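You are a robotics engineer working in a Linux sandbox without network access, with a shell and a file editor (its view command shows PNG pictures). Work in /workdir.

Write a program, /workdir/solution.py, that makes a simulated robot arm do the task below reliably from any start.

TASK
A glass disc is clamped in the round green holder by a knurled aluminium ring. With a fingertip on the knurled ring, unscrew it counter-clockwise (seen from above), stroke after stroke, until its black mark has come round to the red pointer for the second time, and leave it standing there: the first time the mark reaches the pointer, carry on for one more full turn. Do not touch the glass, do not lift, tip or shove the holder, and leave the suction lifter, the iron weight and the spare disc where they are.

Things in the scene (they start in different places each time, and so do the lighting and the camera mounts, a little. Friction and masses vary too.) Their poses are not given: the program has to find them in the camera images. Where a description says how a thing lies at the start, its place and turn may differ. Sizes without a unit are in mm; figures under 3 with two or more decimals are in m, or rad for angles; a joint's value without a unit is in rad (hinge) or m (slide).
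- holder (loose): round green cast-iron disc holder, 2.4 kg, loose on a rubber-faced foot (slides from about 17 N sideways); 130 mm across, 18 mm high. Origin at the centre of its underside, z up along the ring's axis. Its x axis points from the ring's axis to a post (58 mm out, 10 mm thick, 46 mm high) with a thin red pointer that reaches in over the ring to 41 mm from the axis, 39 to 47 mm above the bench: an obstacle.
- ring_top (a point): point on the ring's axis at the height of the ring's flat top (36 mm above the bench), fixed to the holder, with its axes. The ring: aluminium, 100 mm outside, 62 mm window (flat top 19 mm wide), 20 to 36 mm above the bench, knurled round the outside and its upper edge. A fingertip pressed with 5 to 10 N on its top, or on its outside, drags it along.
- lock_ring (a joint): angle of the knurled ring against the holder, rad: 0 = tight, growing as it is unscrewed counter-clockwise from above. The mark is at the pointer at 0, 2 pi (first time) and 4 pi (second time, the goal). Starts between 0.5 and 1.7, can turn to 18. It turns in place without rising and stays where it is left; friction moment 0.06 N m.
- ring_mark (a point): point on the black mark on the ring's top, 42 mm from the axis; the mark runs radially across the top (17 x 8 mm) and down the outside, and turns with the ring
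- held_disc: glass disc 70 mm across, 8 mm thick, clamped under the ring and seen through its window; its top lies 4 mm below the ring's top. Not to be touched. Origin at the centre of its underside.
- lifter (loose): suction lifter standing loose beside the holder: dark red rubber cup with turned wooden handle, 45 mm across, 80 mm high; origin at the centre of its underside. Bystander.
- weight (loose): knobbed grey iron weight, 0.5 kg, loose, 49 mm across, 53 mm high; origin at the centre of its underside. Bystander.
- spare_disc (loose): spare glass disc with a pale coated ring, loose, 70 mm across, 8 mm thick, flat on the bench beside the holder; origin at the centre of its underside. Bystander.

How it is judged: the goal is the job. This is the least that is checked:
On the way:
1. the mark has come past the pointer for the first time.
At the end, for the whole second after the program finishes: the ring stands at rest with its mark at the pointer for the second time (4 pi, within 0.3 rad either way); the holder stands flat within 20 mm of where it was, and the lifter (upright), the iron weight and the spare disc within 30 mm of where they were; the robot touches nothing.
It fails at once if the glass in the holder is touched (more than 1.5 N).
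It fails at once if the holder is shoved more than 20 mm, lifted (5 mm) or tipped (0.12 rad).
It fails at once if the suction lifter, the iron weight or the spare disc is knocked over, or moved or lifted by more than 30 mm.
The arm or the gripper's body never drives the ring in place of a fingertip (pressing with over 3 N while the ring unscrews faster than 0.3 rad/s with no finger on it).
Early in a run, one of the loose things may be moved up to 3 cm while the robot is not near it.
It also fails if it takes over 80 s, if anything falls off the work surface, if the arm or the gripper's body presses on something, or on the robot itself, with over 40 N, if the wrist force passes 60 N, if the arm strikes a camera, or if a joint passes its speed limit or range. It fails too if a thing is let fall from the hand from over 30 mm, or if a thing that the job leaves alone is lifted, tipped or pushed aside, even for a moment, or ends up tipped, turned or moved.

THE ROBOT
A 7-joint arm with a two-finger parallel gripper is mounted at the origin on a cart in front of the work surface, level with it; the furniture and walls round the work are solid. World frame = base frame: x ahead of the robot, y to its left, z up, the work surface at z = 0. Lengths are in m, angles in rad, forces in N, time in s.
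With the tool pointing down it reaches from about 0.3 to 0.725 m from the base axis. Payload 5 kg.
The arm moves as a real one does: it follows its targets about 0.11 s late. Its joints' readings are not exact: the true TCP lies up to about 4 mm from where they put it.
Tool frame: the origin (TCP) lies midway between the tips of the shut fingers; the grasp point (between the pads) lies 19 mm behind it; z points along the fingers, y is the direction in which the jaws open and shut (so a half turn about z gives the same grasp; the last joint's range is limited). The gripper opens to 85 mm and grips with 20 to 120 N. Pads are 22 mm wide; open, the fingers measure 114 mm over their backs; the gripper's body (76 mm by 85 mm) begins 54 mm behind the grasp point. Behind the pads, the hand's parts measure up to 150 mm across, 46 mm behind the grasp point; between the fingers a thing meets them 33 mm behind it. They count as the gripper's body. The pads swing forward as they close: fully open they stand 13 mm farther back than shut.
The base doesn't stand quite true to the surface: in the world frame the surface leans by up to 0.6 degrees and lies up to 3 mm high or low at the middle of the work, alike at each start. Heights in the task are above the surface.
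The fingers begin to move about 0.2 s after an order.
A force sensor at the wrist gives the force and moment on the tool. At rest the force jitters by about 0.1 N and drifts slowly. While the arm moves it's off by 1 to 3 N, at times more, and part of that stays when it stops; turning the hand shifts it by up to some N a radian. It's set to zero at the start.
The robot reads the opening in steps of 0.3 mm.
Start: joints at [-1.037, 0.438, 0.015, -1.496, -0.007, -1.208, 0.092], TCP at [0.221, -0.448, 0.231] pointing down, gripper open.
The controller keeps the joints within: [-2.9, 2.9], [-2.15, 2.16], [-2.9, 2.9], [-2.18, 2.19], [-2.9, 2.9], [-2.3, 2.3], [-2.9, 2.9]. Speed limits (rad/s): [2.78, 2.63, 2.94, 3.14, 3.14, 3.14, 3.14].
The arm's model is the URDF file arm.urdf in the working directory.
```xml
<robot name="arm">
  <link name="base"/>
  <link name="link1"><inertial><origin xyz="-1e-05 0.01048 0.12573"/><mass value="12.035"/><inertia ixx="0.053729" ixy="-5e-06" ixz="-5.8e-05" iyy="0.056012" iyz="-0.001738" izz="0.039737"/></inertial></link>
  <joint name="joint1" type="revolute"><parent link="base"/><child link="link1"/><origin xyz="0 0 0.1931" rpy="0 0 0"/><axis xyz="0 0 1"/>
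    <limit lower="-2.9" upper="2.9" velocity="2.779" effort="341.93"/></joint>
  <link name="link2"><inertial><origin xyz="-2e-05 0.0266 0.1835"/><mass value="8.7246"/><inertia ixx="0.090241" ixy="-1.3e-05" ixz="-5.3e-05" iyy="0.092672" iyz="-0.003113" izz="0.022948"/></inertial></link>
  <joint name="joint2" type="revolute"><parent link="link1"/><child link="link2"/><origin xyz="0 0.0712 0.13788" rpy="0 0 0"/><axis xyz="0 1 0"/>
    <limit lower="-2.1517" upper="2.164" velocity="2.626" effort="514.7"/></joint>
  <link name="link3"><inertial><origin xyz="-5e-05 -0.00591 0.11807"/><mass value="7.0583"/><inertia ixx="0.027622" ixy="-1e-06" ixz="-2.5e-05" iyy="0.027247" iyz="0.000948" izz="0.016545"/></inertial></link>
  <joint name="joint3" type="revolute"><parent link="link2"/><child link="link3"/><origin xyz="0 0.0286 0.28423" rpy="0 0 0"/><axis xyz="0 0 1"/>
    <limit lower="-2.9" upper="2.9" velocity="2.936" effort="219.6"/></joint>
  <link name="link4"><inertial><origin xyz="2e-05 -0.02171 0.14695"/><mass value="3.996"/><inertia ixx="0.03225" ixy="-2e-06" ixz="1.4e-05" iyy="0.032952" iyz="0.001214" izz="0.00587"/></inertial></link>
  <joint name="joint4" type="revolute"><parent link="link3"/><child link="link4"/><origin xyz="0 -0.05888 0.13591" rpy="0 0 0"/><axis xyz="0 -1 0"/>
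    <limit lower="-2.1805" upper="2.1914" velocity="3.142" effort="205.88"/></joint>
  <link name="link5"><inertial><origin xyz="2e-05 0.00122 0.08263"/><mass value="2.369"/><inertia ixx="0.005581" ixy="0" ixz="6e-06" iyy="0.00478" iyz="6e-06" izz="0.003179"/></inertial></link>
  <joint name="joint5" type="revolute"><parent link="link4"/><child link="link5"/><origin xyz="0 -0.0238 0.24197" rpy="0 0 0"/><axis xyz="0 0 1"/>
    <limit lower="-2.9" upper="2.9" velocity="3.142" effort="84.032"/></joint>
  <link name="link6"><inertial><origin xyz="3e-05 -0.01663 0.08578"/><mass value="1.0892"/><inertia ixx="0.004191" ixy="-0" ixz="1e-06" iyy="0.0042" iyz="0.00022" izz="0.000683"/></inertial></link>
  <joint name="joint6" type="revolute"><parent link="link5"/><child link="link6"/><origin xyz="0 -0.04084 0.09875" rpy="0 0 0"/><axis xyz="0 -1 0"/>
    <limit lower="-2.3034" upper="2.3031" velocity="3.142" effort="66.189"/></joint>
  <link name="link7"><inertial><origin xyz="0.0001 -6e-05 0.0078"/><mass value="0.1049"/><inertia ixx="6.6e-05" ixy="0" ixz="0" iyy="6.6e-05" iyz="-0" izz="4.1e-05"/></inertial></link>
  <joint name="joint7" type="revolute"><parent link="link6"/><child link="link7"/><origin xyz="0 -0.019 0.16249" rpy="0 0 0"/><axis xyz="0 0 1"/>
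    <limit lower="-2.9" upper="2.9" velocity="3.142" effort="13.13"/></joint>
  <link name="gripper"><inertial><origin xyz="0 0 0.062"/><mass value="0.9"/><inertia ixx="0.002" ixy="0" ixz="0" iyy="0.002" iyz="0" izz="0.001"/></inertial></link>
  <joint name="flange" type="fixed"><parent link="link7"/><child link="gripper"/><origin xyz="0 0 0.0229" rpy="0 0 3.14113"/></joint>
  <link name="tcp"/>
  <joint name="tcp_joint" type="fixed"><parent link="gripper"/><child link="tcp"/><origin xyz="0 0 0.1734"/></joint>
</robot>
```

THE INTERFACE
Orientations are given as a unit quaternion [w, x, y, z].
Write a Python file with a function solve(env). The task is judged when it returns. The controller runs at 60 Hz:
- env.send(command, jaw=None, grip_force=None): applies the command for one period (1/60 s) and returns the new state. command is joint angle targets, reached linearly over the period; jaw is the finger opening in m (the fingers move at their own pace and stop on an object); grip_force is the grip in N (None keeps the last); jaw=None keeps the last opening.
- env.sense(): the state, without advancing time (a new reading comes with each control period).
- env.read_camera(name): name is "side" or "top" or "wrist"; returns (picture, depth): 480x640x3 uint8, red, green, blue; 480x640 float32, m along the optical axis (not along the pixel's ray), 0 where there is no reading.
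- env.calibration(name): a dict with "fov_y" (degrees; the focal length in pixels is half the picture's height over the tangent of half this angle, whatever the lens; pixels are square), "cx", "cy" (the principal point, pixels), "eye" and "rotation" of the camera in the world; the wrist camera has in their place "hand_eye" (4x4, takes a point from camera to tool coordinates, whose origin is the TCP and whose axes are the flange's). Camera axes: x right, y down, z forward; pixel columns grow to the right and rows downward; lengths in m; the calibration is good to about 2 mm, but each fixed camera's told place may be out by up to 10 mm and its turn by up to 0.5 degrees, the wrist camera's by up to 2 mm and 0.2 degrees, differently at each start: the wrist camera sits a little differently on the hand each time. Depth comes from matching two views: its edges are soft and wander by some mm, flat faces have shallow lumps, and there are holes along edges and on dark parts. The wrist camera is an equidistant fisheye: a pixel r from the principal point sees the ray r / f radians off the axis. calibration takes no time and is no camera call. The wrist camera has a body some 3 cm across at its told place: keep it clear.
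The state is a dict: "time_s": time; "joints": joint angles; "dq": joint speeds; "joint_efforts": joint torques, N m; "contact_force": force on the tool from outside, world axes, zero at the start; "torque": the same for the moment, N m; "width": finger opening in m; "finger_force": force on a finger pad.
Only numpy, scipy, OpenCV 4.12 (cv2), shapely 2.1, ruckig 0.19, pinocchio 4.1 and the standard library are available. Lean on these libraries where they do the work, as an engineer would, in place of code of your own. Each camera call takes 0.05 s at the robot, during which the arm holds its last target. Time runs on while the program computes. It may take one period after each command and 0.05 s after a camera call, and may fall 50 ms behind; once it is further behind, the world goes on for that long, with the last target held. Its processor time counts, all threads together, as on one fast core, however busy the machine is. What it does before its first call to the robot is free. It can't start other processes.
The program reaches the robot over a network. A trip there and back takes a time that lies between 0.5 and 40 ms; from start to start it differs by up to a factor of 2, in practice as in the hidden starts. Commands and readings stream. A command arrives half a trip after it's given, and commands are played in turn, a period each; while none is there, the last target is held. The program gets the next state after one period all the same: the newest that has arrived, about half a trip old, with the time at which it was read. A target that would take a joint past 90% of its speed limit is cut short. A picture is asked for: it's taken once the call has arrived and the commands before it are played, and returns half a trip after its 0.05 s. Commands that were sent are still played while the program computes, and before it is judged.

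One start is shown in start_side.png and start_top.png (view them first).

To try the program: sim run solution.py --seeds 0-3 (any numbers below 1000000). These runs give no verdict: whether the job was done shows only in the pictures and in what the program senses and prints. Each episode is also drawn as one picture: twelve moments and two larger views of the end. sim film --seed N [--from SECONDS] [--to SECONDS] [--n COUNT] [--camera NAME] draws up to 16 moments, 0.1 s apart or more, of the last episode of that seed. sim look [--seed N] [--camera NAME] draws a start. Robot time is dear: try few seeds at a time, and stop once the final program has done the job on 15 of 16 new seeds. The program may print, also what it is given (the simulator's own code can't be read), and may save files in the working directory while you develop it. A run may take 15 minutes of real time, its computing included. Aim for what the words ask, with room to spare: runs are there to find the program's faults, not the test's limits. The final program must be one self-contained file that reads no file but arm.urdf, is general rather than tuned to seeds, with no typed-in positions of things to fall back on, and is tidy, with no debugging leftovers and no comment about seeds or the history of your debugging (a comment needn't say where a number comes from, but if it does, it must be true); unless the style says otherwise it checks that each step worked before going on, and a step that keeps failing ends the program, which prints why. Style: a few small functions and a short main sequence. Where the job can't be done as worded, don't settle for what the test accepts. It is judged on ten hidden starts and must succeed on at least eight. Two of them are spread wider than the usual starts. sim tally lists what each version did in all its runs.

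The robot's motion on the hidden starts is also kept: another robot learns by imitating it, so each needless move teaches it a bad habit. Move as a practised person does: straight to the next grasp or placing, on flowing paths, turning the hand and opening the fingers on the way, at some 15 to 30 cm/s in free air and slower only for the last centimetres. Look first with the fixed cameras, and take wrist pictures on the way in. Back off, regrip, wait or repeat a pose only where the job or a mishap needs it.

View /workdir/start_side.png

View /workdir/start_top.png

```bash
cd /workdir; ls -la; sim --help; sim run --help; sim look --help; sim film --help; nproc
```

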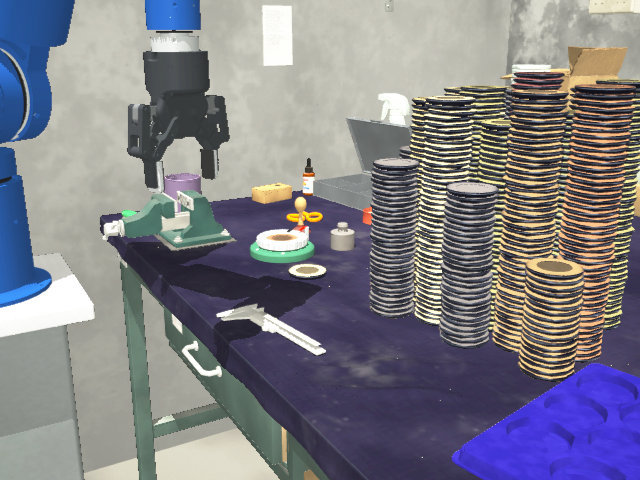

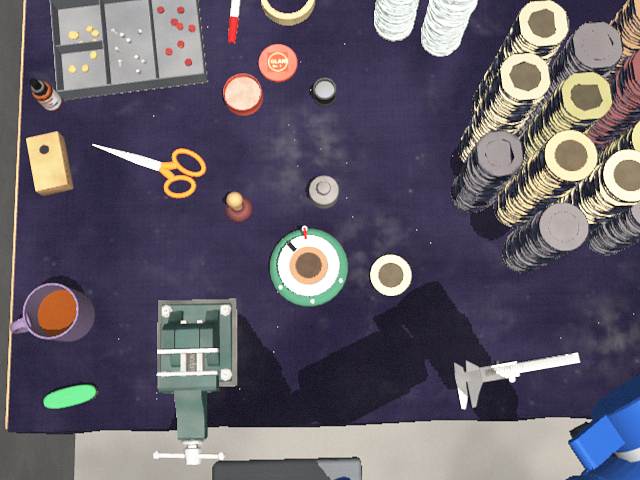

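```text
total 1004
drwxr-xr-x  3 agent agent   4096 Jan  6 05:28 .
drwxr-xr-x 23 root  root    4096 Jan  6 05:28 ..
-rw-r--r--  1 agent agent   3484 Jan  1  1970 arm.urdf
drwxr-xr-x  2 agent agent   4096 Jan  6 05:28 pics
-rw-r--r--  1 agent agent 456833 Jan  1  1970 start_side.png
-rw-r--r--  1 agent agent 550752 Jan  1  1970 start_top.png
usage: sim [-h] {run,look,film,tally} ...

positional arguments:
  {run,look,film,tally}

options:
  -h, --help            show this help message and exit
usage: sim run [-h] [--seeds SEEDS] [--film] program

positional arguments:
  program

options:
  -h, --help     show this help message and exit
  --seeds SEEDS
  --film
usage: sim look [-h] [--seed SEED] [--camera CAMERA]

options:
  -h, --help       show this help message and exit
  --seed SEED
  --camera CAMERA
usage: sim film [-h] [--seed SEED] [--from START] [--to STOP] [--n N]
                [--camera CAMERA]

options:
  -h, --help       show this help message and exit
  --seed SEED
  --from START
  --to STOP
  --n N
  --camera CAMERA
4
```

```bash
cd /workdir; mkdir -p dev; cat > dev/grab.py <<'E'
import numpy as np, pickle, time, os
def solve(env):
    d={}
    for n in ("top","side","wrist"):
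        d[n]=(env.read_camera(n),env.calibration(n))
    d['s']=env.sense()
    print(d['s'],[d[n][1] for n in ("top","side","wrist")])
    pickle.dump(d,open('/workdir/dev/g_%d.pkl'%(time.time()*1000),'wb'))
E
sim run dev/grab.py --seeds 0-5; ls dev pics; python3 -c "import pinocchio, ruckig, cv2, matplotlib"
```

```text
seed 0: ran (1.47 s)
  peaks (forces smoothed over 0.04 s; joint_speed as a share of its limit): {'wrist_N': 0.05, 'joint_speed': 0.0}
  printed:
    {'time_s': 0.175, 'joints': array([-1.03669862,  0.43813865,  0.01508926, -1.49680438, -0.00671545,
           -1.20799833,  0.09169289]), 'dq': array([-4.57978865e-04,  4.43153862e-04,  8.40140741e-05,  3.15715828e-04,
           -1.38813180e-03,  8.76615474e-05, -9.07849885e-04]), 'joint_efforts': array([-9.56560643e-02, -7.48479112e+01, -3.48178775e+00,  1.88460322e+01,
           -1.08960521e+00, -2.00792733e-02, -4.70357827e-02]), 'contact_force': array([0.02270567, 0.09125763, 0.04441641]), 'torque': array([-0.00032992,  0.01463025, -0.00357027]), 'finger_force': 0.0, 'width': 0.08544900000000001} [{'fov_y': 32.98619970708737, 'cx': 328.6979939639664, 'cy': 234.96447885947828, 'eye': array([ 0.34548878, -0.09759299,  1.34690726]), 'rotation': array([-0.06638091,  0.70388852, -0.7038812 ,  0.06845271])}, {'fov_y': 38.87078256785525, 'cx': 313.37150524101514, 'cy': 236.4253017051728, 'eye': array([-0.0454728 , -1.22901113,  0.40643198]), 'rotation': array([-0.58666448,  0.76783732, -0.21135003,  0.14690746])}, {'fov_y': 65.70646984690485, 'cx': 311.6191460314151, 'cy': 242.27545205307393, 'hand_eye': array([[ 1.08375641e-03, -9.48981453e-01, -3.15330028e-01,
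             8.10739327e-02],
           [ 9.99999409e-01,  1.05461580e-03,  2.63041655e-04,
            -2.47662220e-02],
           [ 8.29303795e-05, -3.15330127e-01,  9.48982036e-01,
            -1.43696530e-01],
           [ 0.00000000e+00,  0.00000000e+00,  0.00000000e+00,
             1.00000000e+00]])}]
seed 1: ran (1.48 s)
  peaks (forces smoothed over 0.04 s; joint_speed as a share of its limit): {'wrist_N': 0.05, 'joint_speed': 0.0}
  printed:
    {'time_s': 0.1833, 'joints': array([-1.03669484,  0.43814311,  0.01508433, -1.49680736, -0.00671805,
           -1.20800275,  0.09169948]), 'dq': array([-0.00026572,  0.00052669,  0.000731  ,  0.00141713, -0.0009704 ,
           -0.00148487, -0.00035484]), 'joint_efforts': array([-8.46309706e-02, -7.49919133e+01, -3.52145718e+00,  1.88611620e+01,
           -1.10249579e+00, -4.61311021e-02, -5.31203909e-03]), 'contact_force': array([0.0619196 , 0.07035122, 0.07925495]), 'torque': array([-0.00893811,  0.00691819,  0.00690551]), 'finger_force': 0.0, 'width': 0.08544900000000001} [{'fov_y': 32.98619970708737, 'cx': 328.6979939639664, 'cy': 234.96447885947828, 'eye': array([ 0.34034323, -0.10678035,  1.33923852]), 'rotation': array([ 0.05773945, -0.69799947,  0.7112318 , -0.06010166])}, {'fov_y': 38.87078256785525, 'cx': 313.37150524101514, 'cy': 236.4253017051728, 'eye': array([-0.02785726, -1.22441459,  0.43016958]), 'rotation': array([-0.57228908,  0.77998155, -0.2064768 ,  0.14656511])}, {'fov_y': 65.70646984690485, 'cx': 311.6191460314151, 'cy': 242.27545205307393, 'hand_eye': array([[ 1.08375641e-03, -9.48981453e-01, -3.15330028e-01,
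             8.10737138e-02],
           [ 9.99999409e-01,  1.05461580e-03,  2.63041655e-04,
            -2.47640053e-02],
           [ 8.29303795e-05, -3.15330127e-01,  9.48982036e-01,
            -1.43696640e-01],
           [ 0.00000000e+00,  0.00000000e+00,  0.00000000e+00,
             1.00000000e+00]])}]
seed 2: ran (1.47 s)
  peaks (forces smoothed over 0.04 s; joint_speed as a share of its limit): {'wrist_N': 0.05, 'joint_speed': 0.0}
  printed:
    {'time_s': 0.175, 'joints': array([-1.03670008,  0.43814026,  0.0150924 , -1.49681155, -0.00671898,
           -1.20799739,  0.09170656]), 'dq': array([ 1.15135825e-03,  1.02760525e-03,  1.15235444e-03,  9.66999746e-05,
           -1.43844442e-03,  5.73927468e-04,  6.55843181e-05]), 'joint_efforts': array([-1.23946927e-01, -7.48492112e+01, -3.44884519e+00,  1.88245554e+01,
           -1.10416452e+00, -2.55661819e-02, -3.47037789e-02]), 'contact_force': array([-0.01724271, -0.16920434,  0.10475271]), 'torque': array([-0.00893169,  0.00369525,  0.01003197]), 'finger_force': 0.0, 'width': 0.08544900000000001} [{'fov_y': 32.98619970708737, 'cx': 328.6979939639664, 'cy': 234.96447885947828, 'eye': array([ 0.3300116 , -0.11618868,  1.37255078]), 'rotation': array([ 0.06842218, -0.69319979,  0.71459155, -0.06443113])}, {'fov_y': 38.87078256785525, 'cx': 313.37150524101514, 'cy': 236.4253017051728, 'eye': array([-0.02165772, -1.22700672,  0.42598685]), 'rotation': array([-0.5888012 ,  0.76881788, -0.20235044,  0.145899  ])}, {'fov_y': 65.70646984690485, 'cx': 311.6191460314151, 'cy': 242.27545205307393, 'hand_eye': array([[ 1.08375641e-03, -9.48981453e-01, -3.15330028e-01,
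             8.10746513e-02],
           [ 9.99999409e-01,  1.05461580e-03,  2.63041655e-04,
            -2.47616410e-02],
           [ 8.29303795e-05, -3.15330127e-01,  9.48982036e-01,
            -1.43696592e-01],
           [ 0.00000000e+00,  0.00000000e+00,  0.00000000e+00,
             1.00000000e+00]])}]
seed 3: ran (1.47 s)
  peaks (forces smoothed over 0.04 s; joint_speed as a share of its limit): {'wrist_N': 0.05, 'joint_speed': 0.0}
  printed:
    {'time_s': 0.175, 'joints': array([-1.03670261,  0.43813914,  0.0150814 , -1.49680817, -0.00671236,
           -1.20799935,  0.09170696]), 'dq': array([ 0.00085561,  0.00068875, -0.00129754, -0.00042005, -0.00053845,
            0.00085221,  0.00079128]), 'joint_efforts': array([-8.83886109e-02, -7.48124951e+01, -3.48822255e+00,  1.88045428e+01,
           -1.10520475e+00, -5.14296360e-02, -9.41888765e-03]), 'contact_force': array([-0.15499716,  0.09642003,  0.03264073]), 'torque': array([ 0.01513993,  0.00432076, -0.00136874]), 'finger_force': 0.0, 'width': 0.08544900000000001} [{'fov_y': 32.98619970708737, 'cx': 328.6979939639664, 'cy': 234.96447885947828, 'eye': array([ 0.34481598, -0.11637095,  1.3666729 ]), 'rotation': array([ 0.06164305, -0.70008293,  0.70876711, -0.06110009])}, {'fov_y': 38.87078256785525, 'cx': 313.37150524101514, 'cy': 236.4253017051728, 'eye': array([-0.04600388, -1.22767967,  0.42330205]), 'rotation': array([-0.57431956,  0.7792323 , -0.1906382 ,  0.16312921])}, {'fov_y': 65.70646984690485, 'cx': 311.6191460314151, 'cy': 242.27545205307393, 'hand_eye': array([[ 1.08375641e-03, -9.48981453e-01, -3.15330028e-01,
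             8.10735942e-02],
           [ 9.99999409e-01,  1.05461580e-03,  2.63041655e-04,
            -2.47649258e-02],
           [ 8.29303795e-05, -3.15330127e-01,  9.48982036e-01,
            -1.43696624e-01],
           [ 0.00000000e+00,  0.00000000e+00,  0.00000000e+00,
             1.00000000e+00]])}]
seed 4: ran (1.48 s)
  peaks (forces smoothed over 0.04 s; joint_speed as a share of its limit): {'wrist_N': 0.05, 'joint_speed': 0.0}
  printed:
    {'time_s': 0.1833, 'joints': array([-1.03670274,  0.43813276,  0.01507906, -1.49681513, -0.00670743,
           -1.20799928,  0.09170319]), 'dq': array([ 0.00133901, -0.00016475,  0.00082262, -0.00048887, -0.0003716 ,
            0.0002438 ,  0.00162263]), 'joint_efforts': array([-1.02443717e-01, -7.49822213e+01, -3.47881998e+00,  1.88546608e+01,
           -1.09750899e+00, -1.77058894e-02,  3.80991023e-02]), 'contact_force': array([0.13111709, 0.04660993, 0.08285716]), 'torque': array([0.00629858, 0.00016511, 0.00709348]), 'finger_force': 0.0, 'width': 0.08544900000000001} [{'fov_y': 32.98619970708737, 'cx': 328.6979939639664, 'cy': 234.96447885947828, 'eye': array([ 0.34337059, -0.10915888,  1.33410006]), 'rotation': array([ 0.06576079, -0.69146104,  0.71595837, -0.07043275])}, {'fov_y': 38.87078256785525, 'cx': 313.37150524101514, 'cy': 236.4253017051728, 'eye': array([-0.03902712, -1.22452082,  0.43080648]), 'rotation': array([-0.57863739,  0.77445766, -0.19795692,  0.16188627])}, {'fov_y': 65.70646984690485, 'cx': 311.6191460314151, 'cy': 242.27545205307393, 'hand_eye': array([[ 1.08375641e-03, -9.48981453e-01, -3.15330028e-01,
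             8.10735960e-02],
           [ 9.99999409e-01,  1.05461580e-03,  2.63041655e-04,
            -2.47638172e-02],
           [ 8.29303795e-05, -3.15330127e-01,  9.48982036e-01,
            -1.43696663e-01],
           [ 0.00000000e+00,  0.00000000e+00,  0.00000000e+00,
             1.00000000e+00]])}]
seed 5: ran (1.47 s)
  peaks (forces smoothed over 0.04 s; joint_speed as a share of its limit): {'wrist_N': 0.05, 'joint_speed': 0.0}
  printed:
    {'time_s': 0.175, 'joints': array([-1.03669578,  0.43813795,  0.01508368, -1.4968076 , -0.00671963,
           -1.20799632,  0.09170704]), 'dq': array([ 0.00078556, -0.0008139 ,  0.00037032, -0.00054842,  0.00079905,
           -0.00024893,  0.00168803]), 'joint_efforts': array([-8.27860629e-02, -7.48493519e+01, -3.49164708e+00,  1.88456119e+01,
           -1.07224565e+00, -1.99875854e-02, -4.22178471e-02]), 'contact_force': array([ 0.02830122, -0.0838454 ,  0.00292923]), 'torque': array([-0.01161463, -0.00109047, -0.0021734 ]), 'finger_force': 0.0, 'width': 0.08544900000000001} [{'fov_y': 32.98619970708737, 'cx': 328.6979939639664, 'cy': 234.96447885947828, 'eye': array([ 0.31894346, -0.10967184,  1.36520343]), 'rotation': array([ 0.06905311, -0.69576196,  0.71135837, -0.07152784])}, {'fov_y': 38.87078256785525, 'cx': 313.37150524101514, 'cy': 236.4253017051728, 'eye': array([-0.0190628 , -1.23501108,  0.4183076 ]), 'rotation': array([-0.58759395,  0.7728102 , -0.19614618,  0.13792905])}, {'fov_y': 65.70646984690485, 'cx': 311.6191460314151, 'cy': 242.27545205307393, 'hand_eye': array([[ 1.08375641e-03, -9.48981453e-01, -3.15330028e-01,
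             8.10746850e-02],
           [ 9.99999409e-01,  1.05461580e-03,  2.63041655e-04,
            -2.47630842e-02],
           [ 8.29303795e-05, -3.15330127e-01,  9.48982036e-01,
            -1.43696538e-01],
           [ 0.00000000e+00,  0.00000000e+00,  0.00000000e+00,
             1.00000000e+00]])}]
6 run
dev:
g_1799213374527.pkl
g_1799213374538.pkl
g_1799213374601.pkl
g_1799213374664.pkl
g_1799213380215.pkl
g_1799213380315.pkl
grab.py

pics:
Traceback (most recent call last):
  File "<string>", line 1, in <module>
    import pinocchio, ruckig, cv2, matplotlib
ModuleNotFoundError: No module named 'matplotlib'
```

```bash
cd /workdir; cat > dev/v.py <<'E'
import pickle,glob,cv2,numpy as np
D=[pickle.load(open(f,'rb')) for f in sorted(glob.glob('dev/g_*.pkl'))]
im=[d['top'][0][0][:,:,::-1] for d in D]
cv2.imwrite('dev/a.png',np.vstack([np.hstack(im[:3]),np.hstack(im[3:])]))
cr=[]
for d in D:
    p,z=d['top'][0]
    cr.append(np.vstack([cv2.resize(p[170:370,210:410,::-1],None,fx=3,fy=3,interpolation=cv2.INTER_CUBIC),cv2.resize(cv2.applyColorMap(np.clip((np.median(z)-z[170:370,210:410]+.02)*2500,0,255).astype('u1'),cv2.COLORMAP_JET),None,fx=3,fy=3,interpolation=0)]))
cv2.imwrite('dev/b.png',np.hstack(cr[:3]))
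cv2.imwrite('dev/c.png',np.hstack([D[0]['wrist'][0][0][:,:,::-1],D[0]['side'][0][0][:,:,::-1]]))
E
python3 dev/v.py
```

View /workdir/dev/a.png

View /workdir/dev/b.png

View /workdir/dev/c.png

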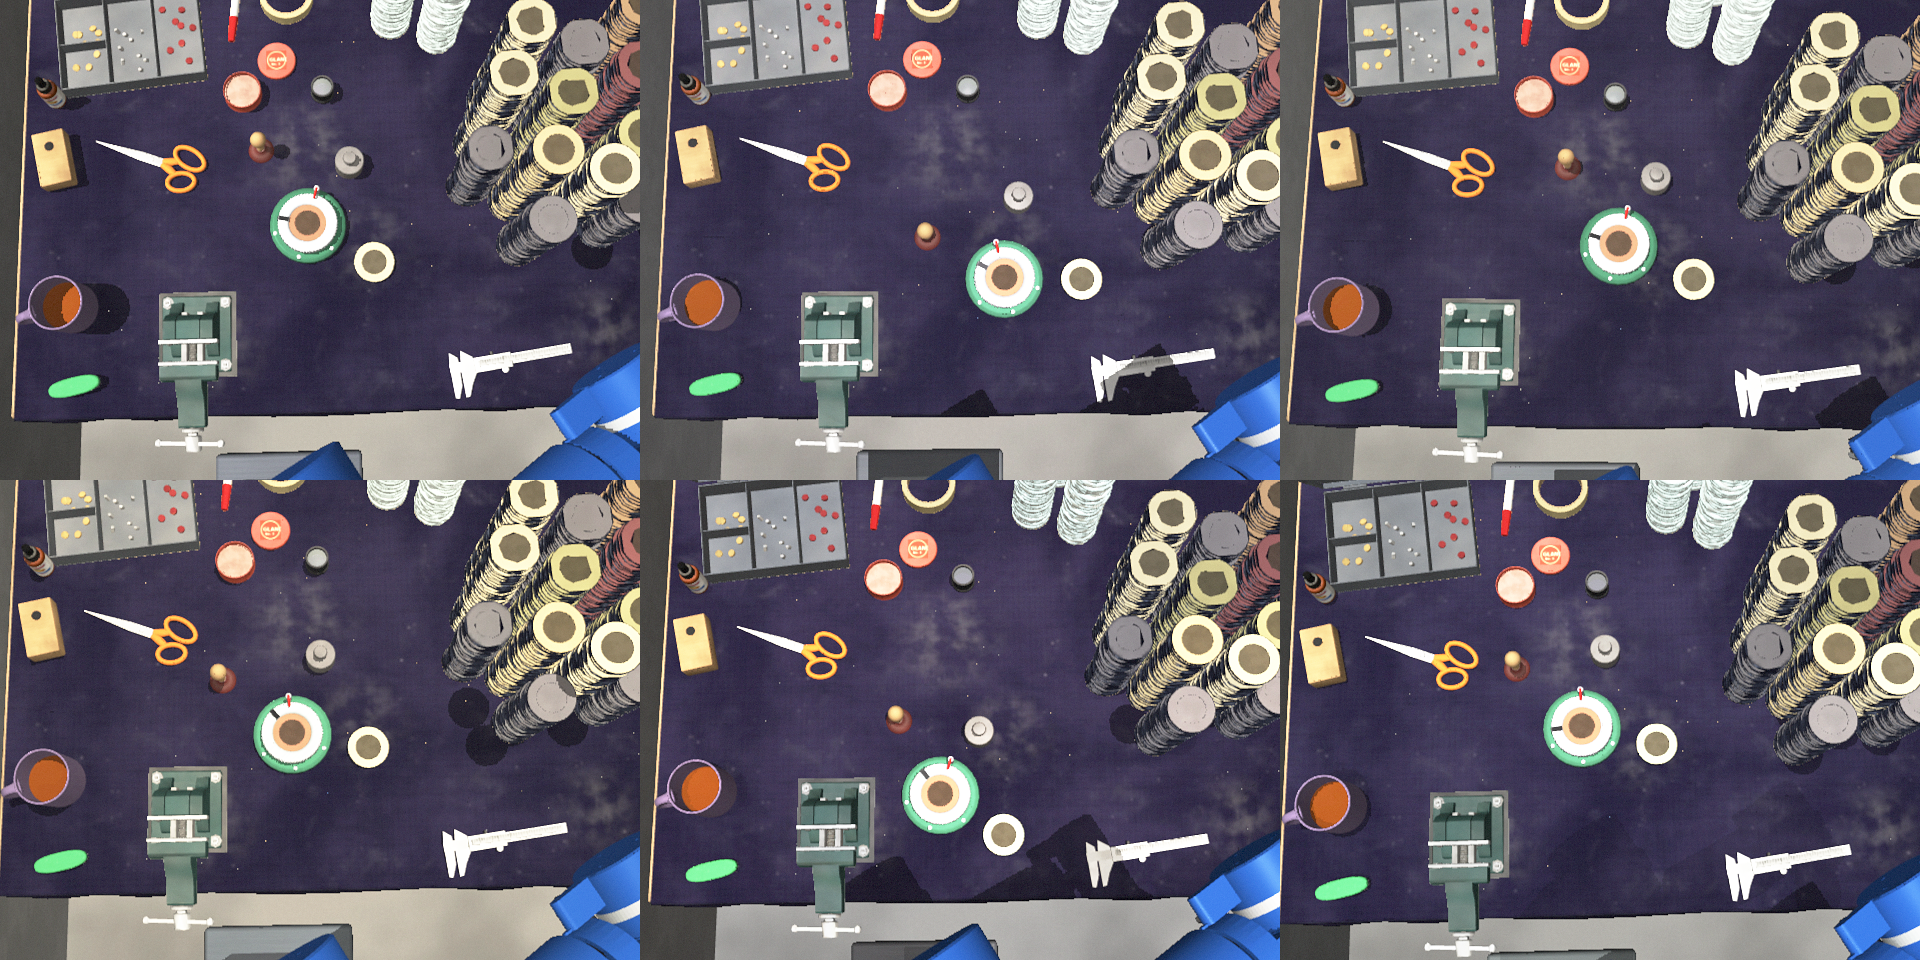

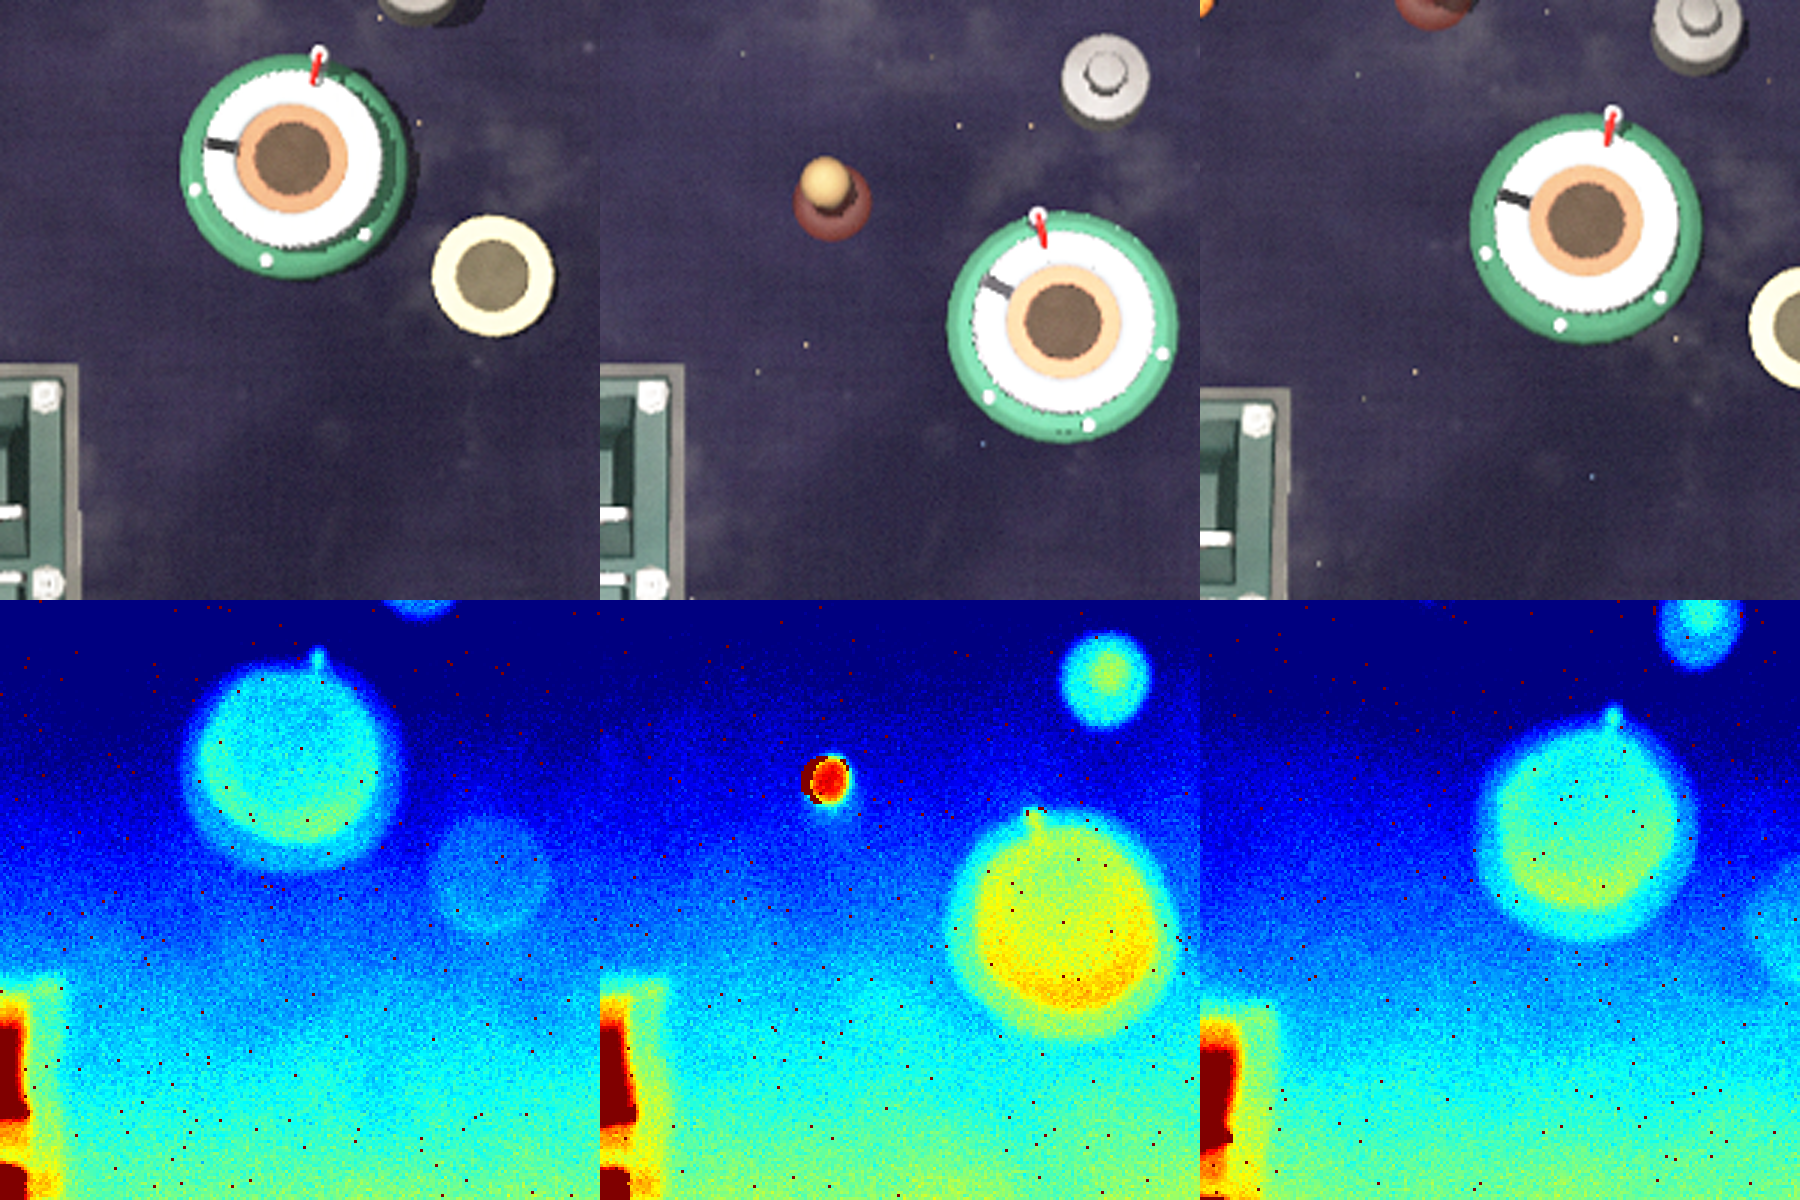

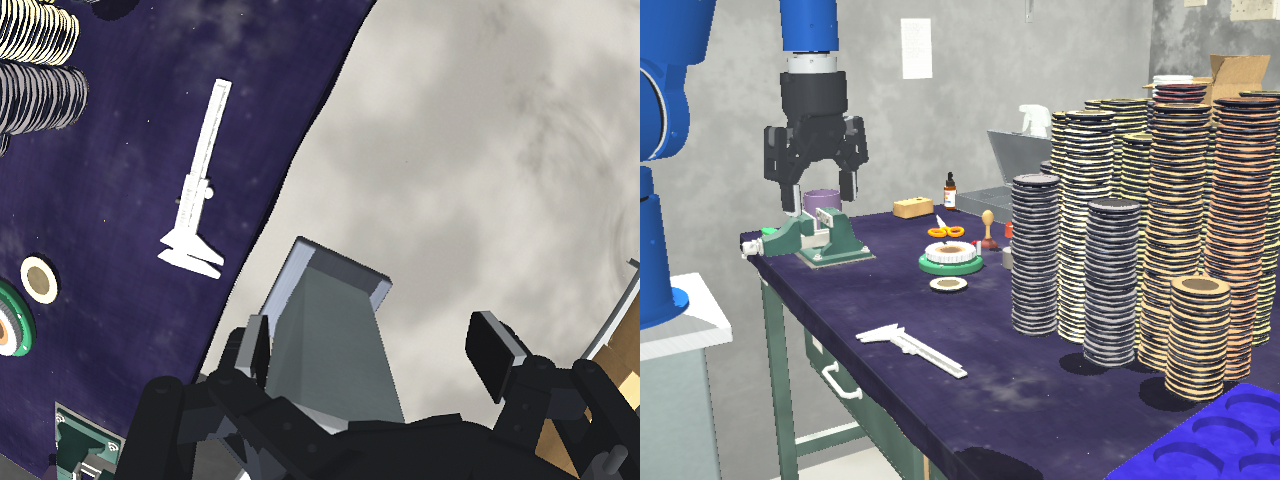

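```bash
cd /workdir; cat > dev/h.py <<'E'
import pickle,glob,cv2,numpy as np
from scipy.spatial.transform import Rotation as R
D=[pickle.load(open(f,'rb')) for f in sorted(glob.glob('dev/g_*.pkl'))]
H=np.zeros((500,700))
for n in('top','side'):
    (p,z),c=D[4][n]
    f=240/np.tan(np.radians(c['fov_y']/2));v,u=np.mgrid[:480,:640]
    P=np.stack([(u-c['cx'])/f*z,(v-c['cy'])/f*z,z],-1)[z>0]@R.from_quat(np.roll(c['rotation'],-1)).as_matrix().T+c['eye']
    i=((1.0-P[:,0])*500).astype(int);j=((0.6-P[:,1])*500).astype(int);k=(i>=0)&(i<500)&(j>=0)&(j<700)
    np.maximum.at(H,(i[k],j[k]),P[k,2])
im=cv2.resize(cv2.applyColorMap(np.clip(H*700,0,255).astype('u1'),cv2.COLORMAP_JET),None,fx=2,fy=2,interpolation=0)
for x in range(0,1400,100):cv2.line(im,(x,0),(x,1000),(255,255,255));cv2.putText(im,'%.1f'%(0.6-x/1000),(x,15),0,.5,(255,255,255))
for x in range(0,1000,100):cv2.line(im,(0,x),(1400,x),(255,255,255));cv2.putText(im,'%.1f'%(1-x/1000),(0,x+30),0,.5,(255,255,255))
cv2.imwrite('dev/a.png',im)
print('vice',np.sort(H[280:360,200:280].ravel())[-30:])
for d in D:
    p=d['top'][0][0];h=cv2.cvtColor(p,cv2.COLOR_RGB2HSV)
    g=(h[...,0]>60)&(h[...,0]<90)&(h[...,1]>60); g[:180]=0;g[360:]=0;g[:,:250]=0
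    print(np.percentile(h[g],[5,50,95],axis=0).tolist())
E
python3 dev/h.py
cat > dev/hover.py <<'E'
import numpy as np, pickle, time, cv2, pinocchio as pin
from scipy.spatial.transform import Rotation as R
M=pin.buildModelFromUrdf('arm.urdf');Dt=M.createData();F=M.getFrameId('tcp')
def fk(q):
    pin.framesForwardKinematics(M,Dt,q);return Dt.oMf[F].copy()
def ik(q,p,yaw):
    Rd=pin.rpy.rpyToMatrix(np.pi,0,yaw)
    for _ in range(3):
        T=fk(q);e=np.r_[p-T.translation,pin.log3(Rd@T.rotation.T)]
        J=pin.computeFrameJacobian(M,Dt,q,F,pin.LOCAL_WORLD_ALIGNED)
        q=q+np.linalg.pinv(J)@e
    return q
def solve(env):
    p,z=env.read_camera('top');c=env.calibration('top')
    h=cv2.cvtColor(p,cv2.COLOR_RGB2HSV);g=((h[...,0]>60)&(h[...,0]<90)&(h[...,1]>60)).astype('f4')
    y,x=np.mgrid[-45:46,-45:46];r=np.hypot(x,y);k=((r>31)&(r<38))*1.-.5*(r<28)
    v,u=np.unravel_index(cv2.filter2D(g,-1,k).argmax(),g.shape)
    f=240/np.tan(np.radians(c['fov_y']/2));d=R.from_quat(np.roll(c['rotation'],-1)).apply([(u-c['cx'])/f,(v-c['cy'])/f,1])
    C=c['eye']+d*(0.018-c['eye'][2])/d[2];C[2]=.036
    q=env.sense()['joints'];T=fk(q);P=T.translation.copy();Y=np.arctan2(T.rotation[1,0],T.rotation[0,0]);print(C,P,Y,T.rotation)
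    out=[];log=[]
    for a,hh,yaw,t in[(.55,.05,-1.57,2.5),(.55,.025,-1.57,.6),(-.55,.025,-1.57,.7),(2.5,.025,-1.57,1),(3.4,.025,-1.57,.7),(.55,.025,-2.2,1)]:
        G=C+[.043*np.cos(a),.043*np.sin(a),hh];n=int(t*60)
        for i in range(1,n+15):
            s=min(i/n,1);s=s**3*(10-15*s+6*s*s);q=ik(q,P+(G-P)*s,Y+(yaw-Y)*s);st=env.send(q,jaw=0);log.append((q,st))
        P,Y=G,yaw
        out.append((env.read_camera('wrist'),env.sense(),env.read_camera('top'),env.read_camera('side')))
    pickle.dump((C,env.calibration('wrist'),out,log),open('/workdir/dev/h_%d.pkl'%(time.time()*1000),'wb'))
E
sim run dev/hover.py --seeds 0; python3 -c "
import pickle,glob,cv2,numpy as np
C,c,o,log=pickle.load(open(sorted(glob.glob('dev/h_*'))[-1],'rb'))
im=[x[0][0][:,:,::-1] for x in o]+[o[1][2][0][:,:,::-1],o[3][2][0][:,:,::-1],o[1][3][0][:,:,::-1]]
cv2.imwrite('dev/b.png',np.vstack([np.hstack(im[:3]),np.hstack(im[3:6]),np.hstack(im[6:])]))
for q,s in log[::10]:print(s['time_s'],s['contact_force'].round(1),s['width'],q.round(2))
"
```

View /workdir/dev/a.png

View /workdir/dev/b.png

```text
vice [0.15943183 0.16736671 0.17073475 0.1767818  0.18389917 0.19535681
 0.20208218 0.20664454 0.20760057 0.21071174 0.21284285 0.21291158
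 0.2167729  0.22350568 0.22613975 0.22714406 0.22798105 0.22832605
 0.22836487 0.22944054 0.23467139 0.39206334 0.39802069 0.40063508
 0.40221885 0.40332809 0.43892005 0.43950053 0.44016427 0.44866082]
[[71.0, 81.0, 84.0], [73.0, 108.0, 161.0], [76.0, 115.0, 193.0]]
[[74.0, 82.0, 121.75], [75.0, 104.0, 200.0], [77.0, 109.0, 230.0]]
[[72.0, 83.0, 91.0], [73.0, 107.0, 170.0], [76.0, 114.0, 191.0]]
[[70.0, 81.85000000000001, 103.0], [71.0, 105.0, 198.0], [73.14999999999986, 110.0, 222.0]]
[[72.0, 84.9, 120.9], [73.0, 106.0, 216.0], [76.0, 113.0, 241.0]]
[[72.0, 82.5, 114.0], [73.0, 106.0, 206.0], [76.0, 111.0, 231.0]]
seed 0: ran (10.39 s, 0.07 s of it while the program computed)
  peaks (forces smoothed over 0.04 s; joint_speed as a share of its limit): {'wrist_N': 0.95, 'joint_speed': 0.38}
  printed:
    [ 0.58707696 -0.11703497  0.036     ] [ 0.22131158 -0.4479349   0.23077677] -1.111876166559882 [[ 4.42979879e-01 -8.96531370e-01 -5.73989774e-04]
     [-8.96530606e-01 -4.42980251e-01  1.17046220e-03]
     [-1.30362222e-03 -3.89180529e-06 -9.99999150e-01]]
seed 0 drawn, picture: /workdir/pics/film_7_0.png
1 run
0.075 [-0.   0.  -0.1] 0.08544900000000001 [-1.04  0.44  0.01 -1.5  -0.01 -1.21  0.09]
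0.2417 [-0. -0.  0.] 0.08544900000000001 [-1.03  0.44  0.01 -1.5  -0.01 -1.2   0.1 ]
0.4083 [-1.  -0.6  0.3] 0.06729500000000001 [-1.01  0.43  0.01 -1.51 -0.01 -1.19  0.12]
0.575 [-1.4  0.7 -0.9] 0.042568 [-0.97  0.43  0.01 -1.54 -0.   -1.17  0.19]
0.7417 [-2.2 -1.  -0.1] 0.016276000000000002 [-0.89  0.43  0.01 -1.58 -0.   -1.14  0.29]
0.9083 [-0.6 -1.  -1.2] 0.0 [-0.79  0.43  0.01 -1.61 -0.01 -1.1   0.43]
1.075 [-0.4  1.3  0.6] 0.0 [-0.68  0.45  0.02 -1.63 -0.01 -1.06  0.61]
1.2417 [-0.8  0.4  0.3] 0.0 [-0.55  0.49  0.03 -1.62 -0.01 -1.03  0.79]
1.4083 [-0.6  1.6 -1.2] 0.0 [-0.44  0.55  0.04 -1.58 -0.02 -1.01  0.98]
1.575 [-0.4  0.5 -0.2] 0.0 [-0.34  0.62  0.05 -1.51 -0.04 -1.01  1.15]
1.7417 [0.6 0.7 0.2] 0.0 [-0.26  0.69  0.07 -1.43 -0.05 -1.02  1.3 ]
1.9083 [ 1.1 -0.3  0.1] 0.0 [-0.2   0.76  0.08 -1.34 -0.06 -1.05  1.4 ]
2.075 [ 0.6  0.1 -0.5] 0.0 [-0.17  0.81  0.09 -1.26 -0.08 -1.07  1.48]
2.2417 [ 0.8 -0.3  0.1] 0.0 [-0.15  0.84  0.1  -1.22 -0.08 -1.09  1.52]
2.4083 [ 1.   0.2 -0.3] 0.0 [-0.14  0.85  0.1  -1.2  -0.09 -1.1   1.54]
2.575 [ 0.4 -0.1 -0.1] 0.0 [-0.14  0.86  0.1  -1.19 -0.09 -1.1   1.54]
2.7417 [ 0.3 -0.  -0.3] 0.0 [-0.14  0.86  0.1  -1.19 -0.09 -1.1   1.54]
3.0917 [0.5 0.6 0. ] 0.0 [-0.14  0.86  0.1  -1.19 -0.09 -1.09  1.54]
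3.2583 [-0.4  0.1  0.5] 0.0 [-0.14  0.87  0.1  -1.2  -0.09 -1.07  1.54]
3.425 [ 0.  -0.3  0.5] 0.0 [-0.14  0.88  0.1  -1.21 -0.09 -1.05  1.54]
3.5917 [-0.   0.3 -0.7] 0.0 [-0.13  0.89  0.1  -1.21 -0.09 -1.05  1.54]
3.7583 [ 0.3  0.1 -0.3] 0.0 [-0.13  0.89  0.1  -1.21 -0.09 -1.05  1.54]
4.1 [0.1 0.  0. ] 0.0 [-0.14  0.89  0.1  -1.21 -0.09 -1.05  1.54]
4.2667 [0.7 0.4 0.2] 0.0 [-0.16  0.89  0.1  -1.2  -0.09 -1.05  1.52]
4.4333 [-0.2  0.4  0.1] 0.0 [-0.19  0.9   0.11 -1.19 -0.1  -1.06  1.49]
4.6 [ 0.7 -0.6  0.1] 0.0 [-0.21  0.9   0.11 -1.18 -0.1  -1.07  1.48]
4.7667 [-0.  -0.1 -0.3] 0.0 [-0.21  0.9   0.11 -1.18 -0.1  -1.07  1.48]
5.1083 [-0.1 -0.2 -0.1] 0.0 [-0.21  0.9   0.11 -1.18 -0.1  -1.07  1.48]
5.275 [ 0.2 -0.6 -0.1] 0.0 [-0.21  0.9   0.11 -1.19 -0.1  -1.06  1.48]
5.4417 [ 0.7 -0.2  0. ] 0.0 [-0.19  0.87  0.09 -1.26 -0.08 -1.02  1.48]
5.6083 [0.6 0.3 0.3] 0.0 [-0.16  0.82  0.07 -1.35 -0.06 -0.97  1.49]
5.775 [ 0.3 -1.   0.3] 0.0 [-0.13  0.78  0.05 -1.44 -0.04 -0.92  1.5 ]
5.9417 [0.7 0.3 0.4] 0.0 [-0.11  0.76  0.04 -1.48 -0.03 -0.9   1.51]
6.1083 [0.1 0.4 0.1] 0.0 [-0.11  0.76  0.03 -1.49 -0.03 -0.89  1.51]
6.275 [ 0.2 -0.2 -0. ] 0.0 [-0.11  0.76  0.03 -1.49 -0.03 -0.89  1.51]
6.625 [-0.  -0.   0.1] 0.0 [-0.11  0.76  0.03 -1.49 -0.03 -0.89  1.5 ]
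6.7917 [ 0.3  0.3 -0.2] 0.0 [-0.13  0.76  0.04 -1.49 -0.03 -0.89  1.48]
6.9583 [-0.2 -0.2  0.3] 0.0 [-0.16  0.76  0.04 -1.49 -0.03 -0.89  1.46]
7.125 [-0.2 -0.2  0.8] 0.0 [-0.18  0.76  0.04 -1.49 -0.03 -0.89  1.44]
7.2917 [ 0.3  0.5 -0.4] 0.0 [-0.18  0.76  0.04 -1.49 -0.03 -0.89  1.44]
7.6333 [ 0.5 -0.1 -0. ] 0.0 [-0.18  0.76  0.04 -1.49 -0.03 -0.89  1.44]
7.8 [ 0.   0.1 -0.4] 0.0 [-0.17  0.77  0.03 -1.48 -0.03 -0.9   1.47]
7.9667 [-0.1  0.   0.5] 0.0 [-0.14  0.8   0.01 -1.42 -0.01 -0.93  1.59]
8.1333 [-0.5 -0.9 -0.1] 0.0 [-0.11  0.85 -0.01 -1.32  0.01 -0.98  1.79]
8.3 [ 1.5 -0.8  0.1] 0.0 [-0.08  0.89 -0.03 -1.22  0.03 -1.03  1.97]
8.4667 [ 0.  -0.5 -0.1] 0.0 [-0.06  0.92 -0.04 -1.16  0.04 -1.06  2.08]
8.6333 [ 1.1 -1.  -0.6] 0.0 [-0.06  0.93 -0.04 -1.15  0.04 -1.06  2.09]
8.8 [ 0.8 -0.4 -0.1] 0.0 [-0.06  0.93 -0.04 -1.15  0.04 -1.06  2.09]
```

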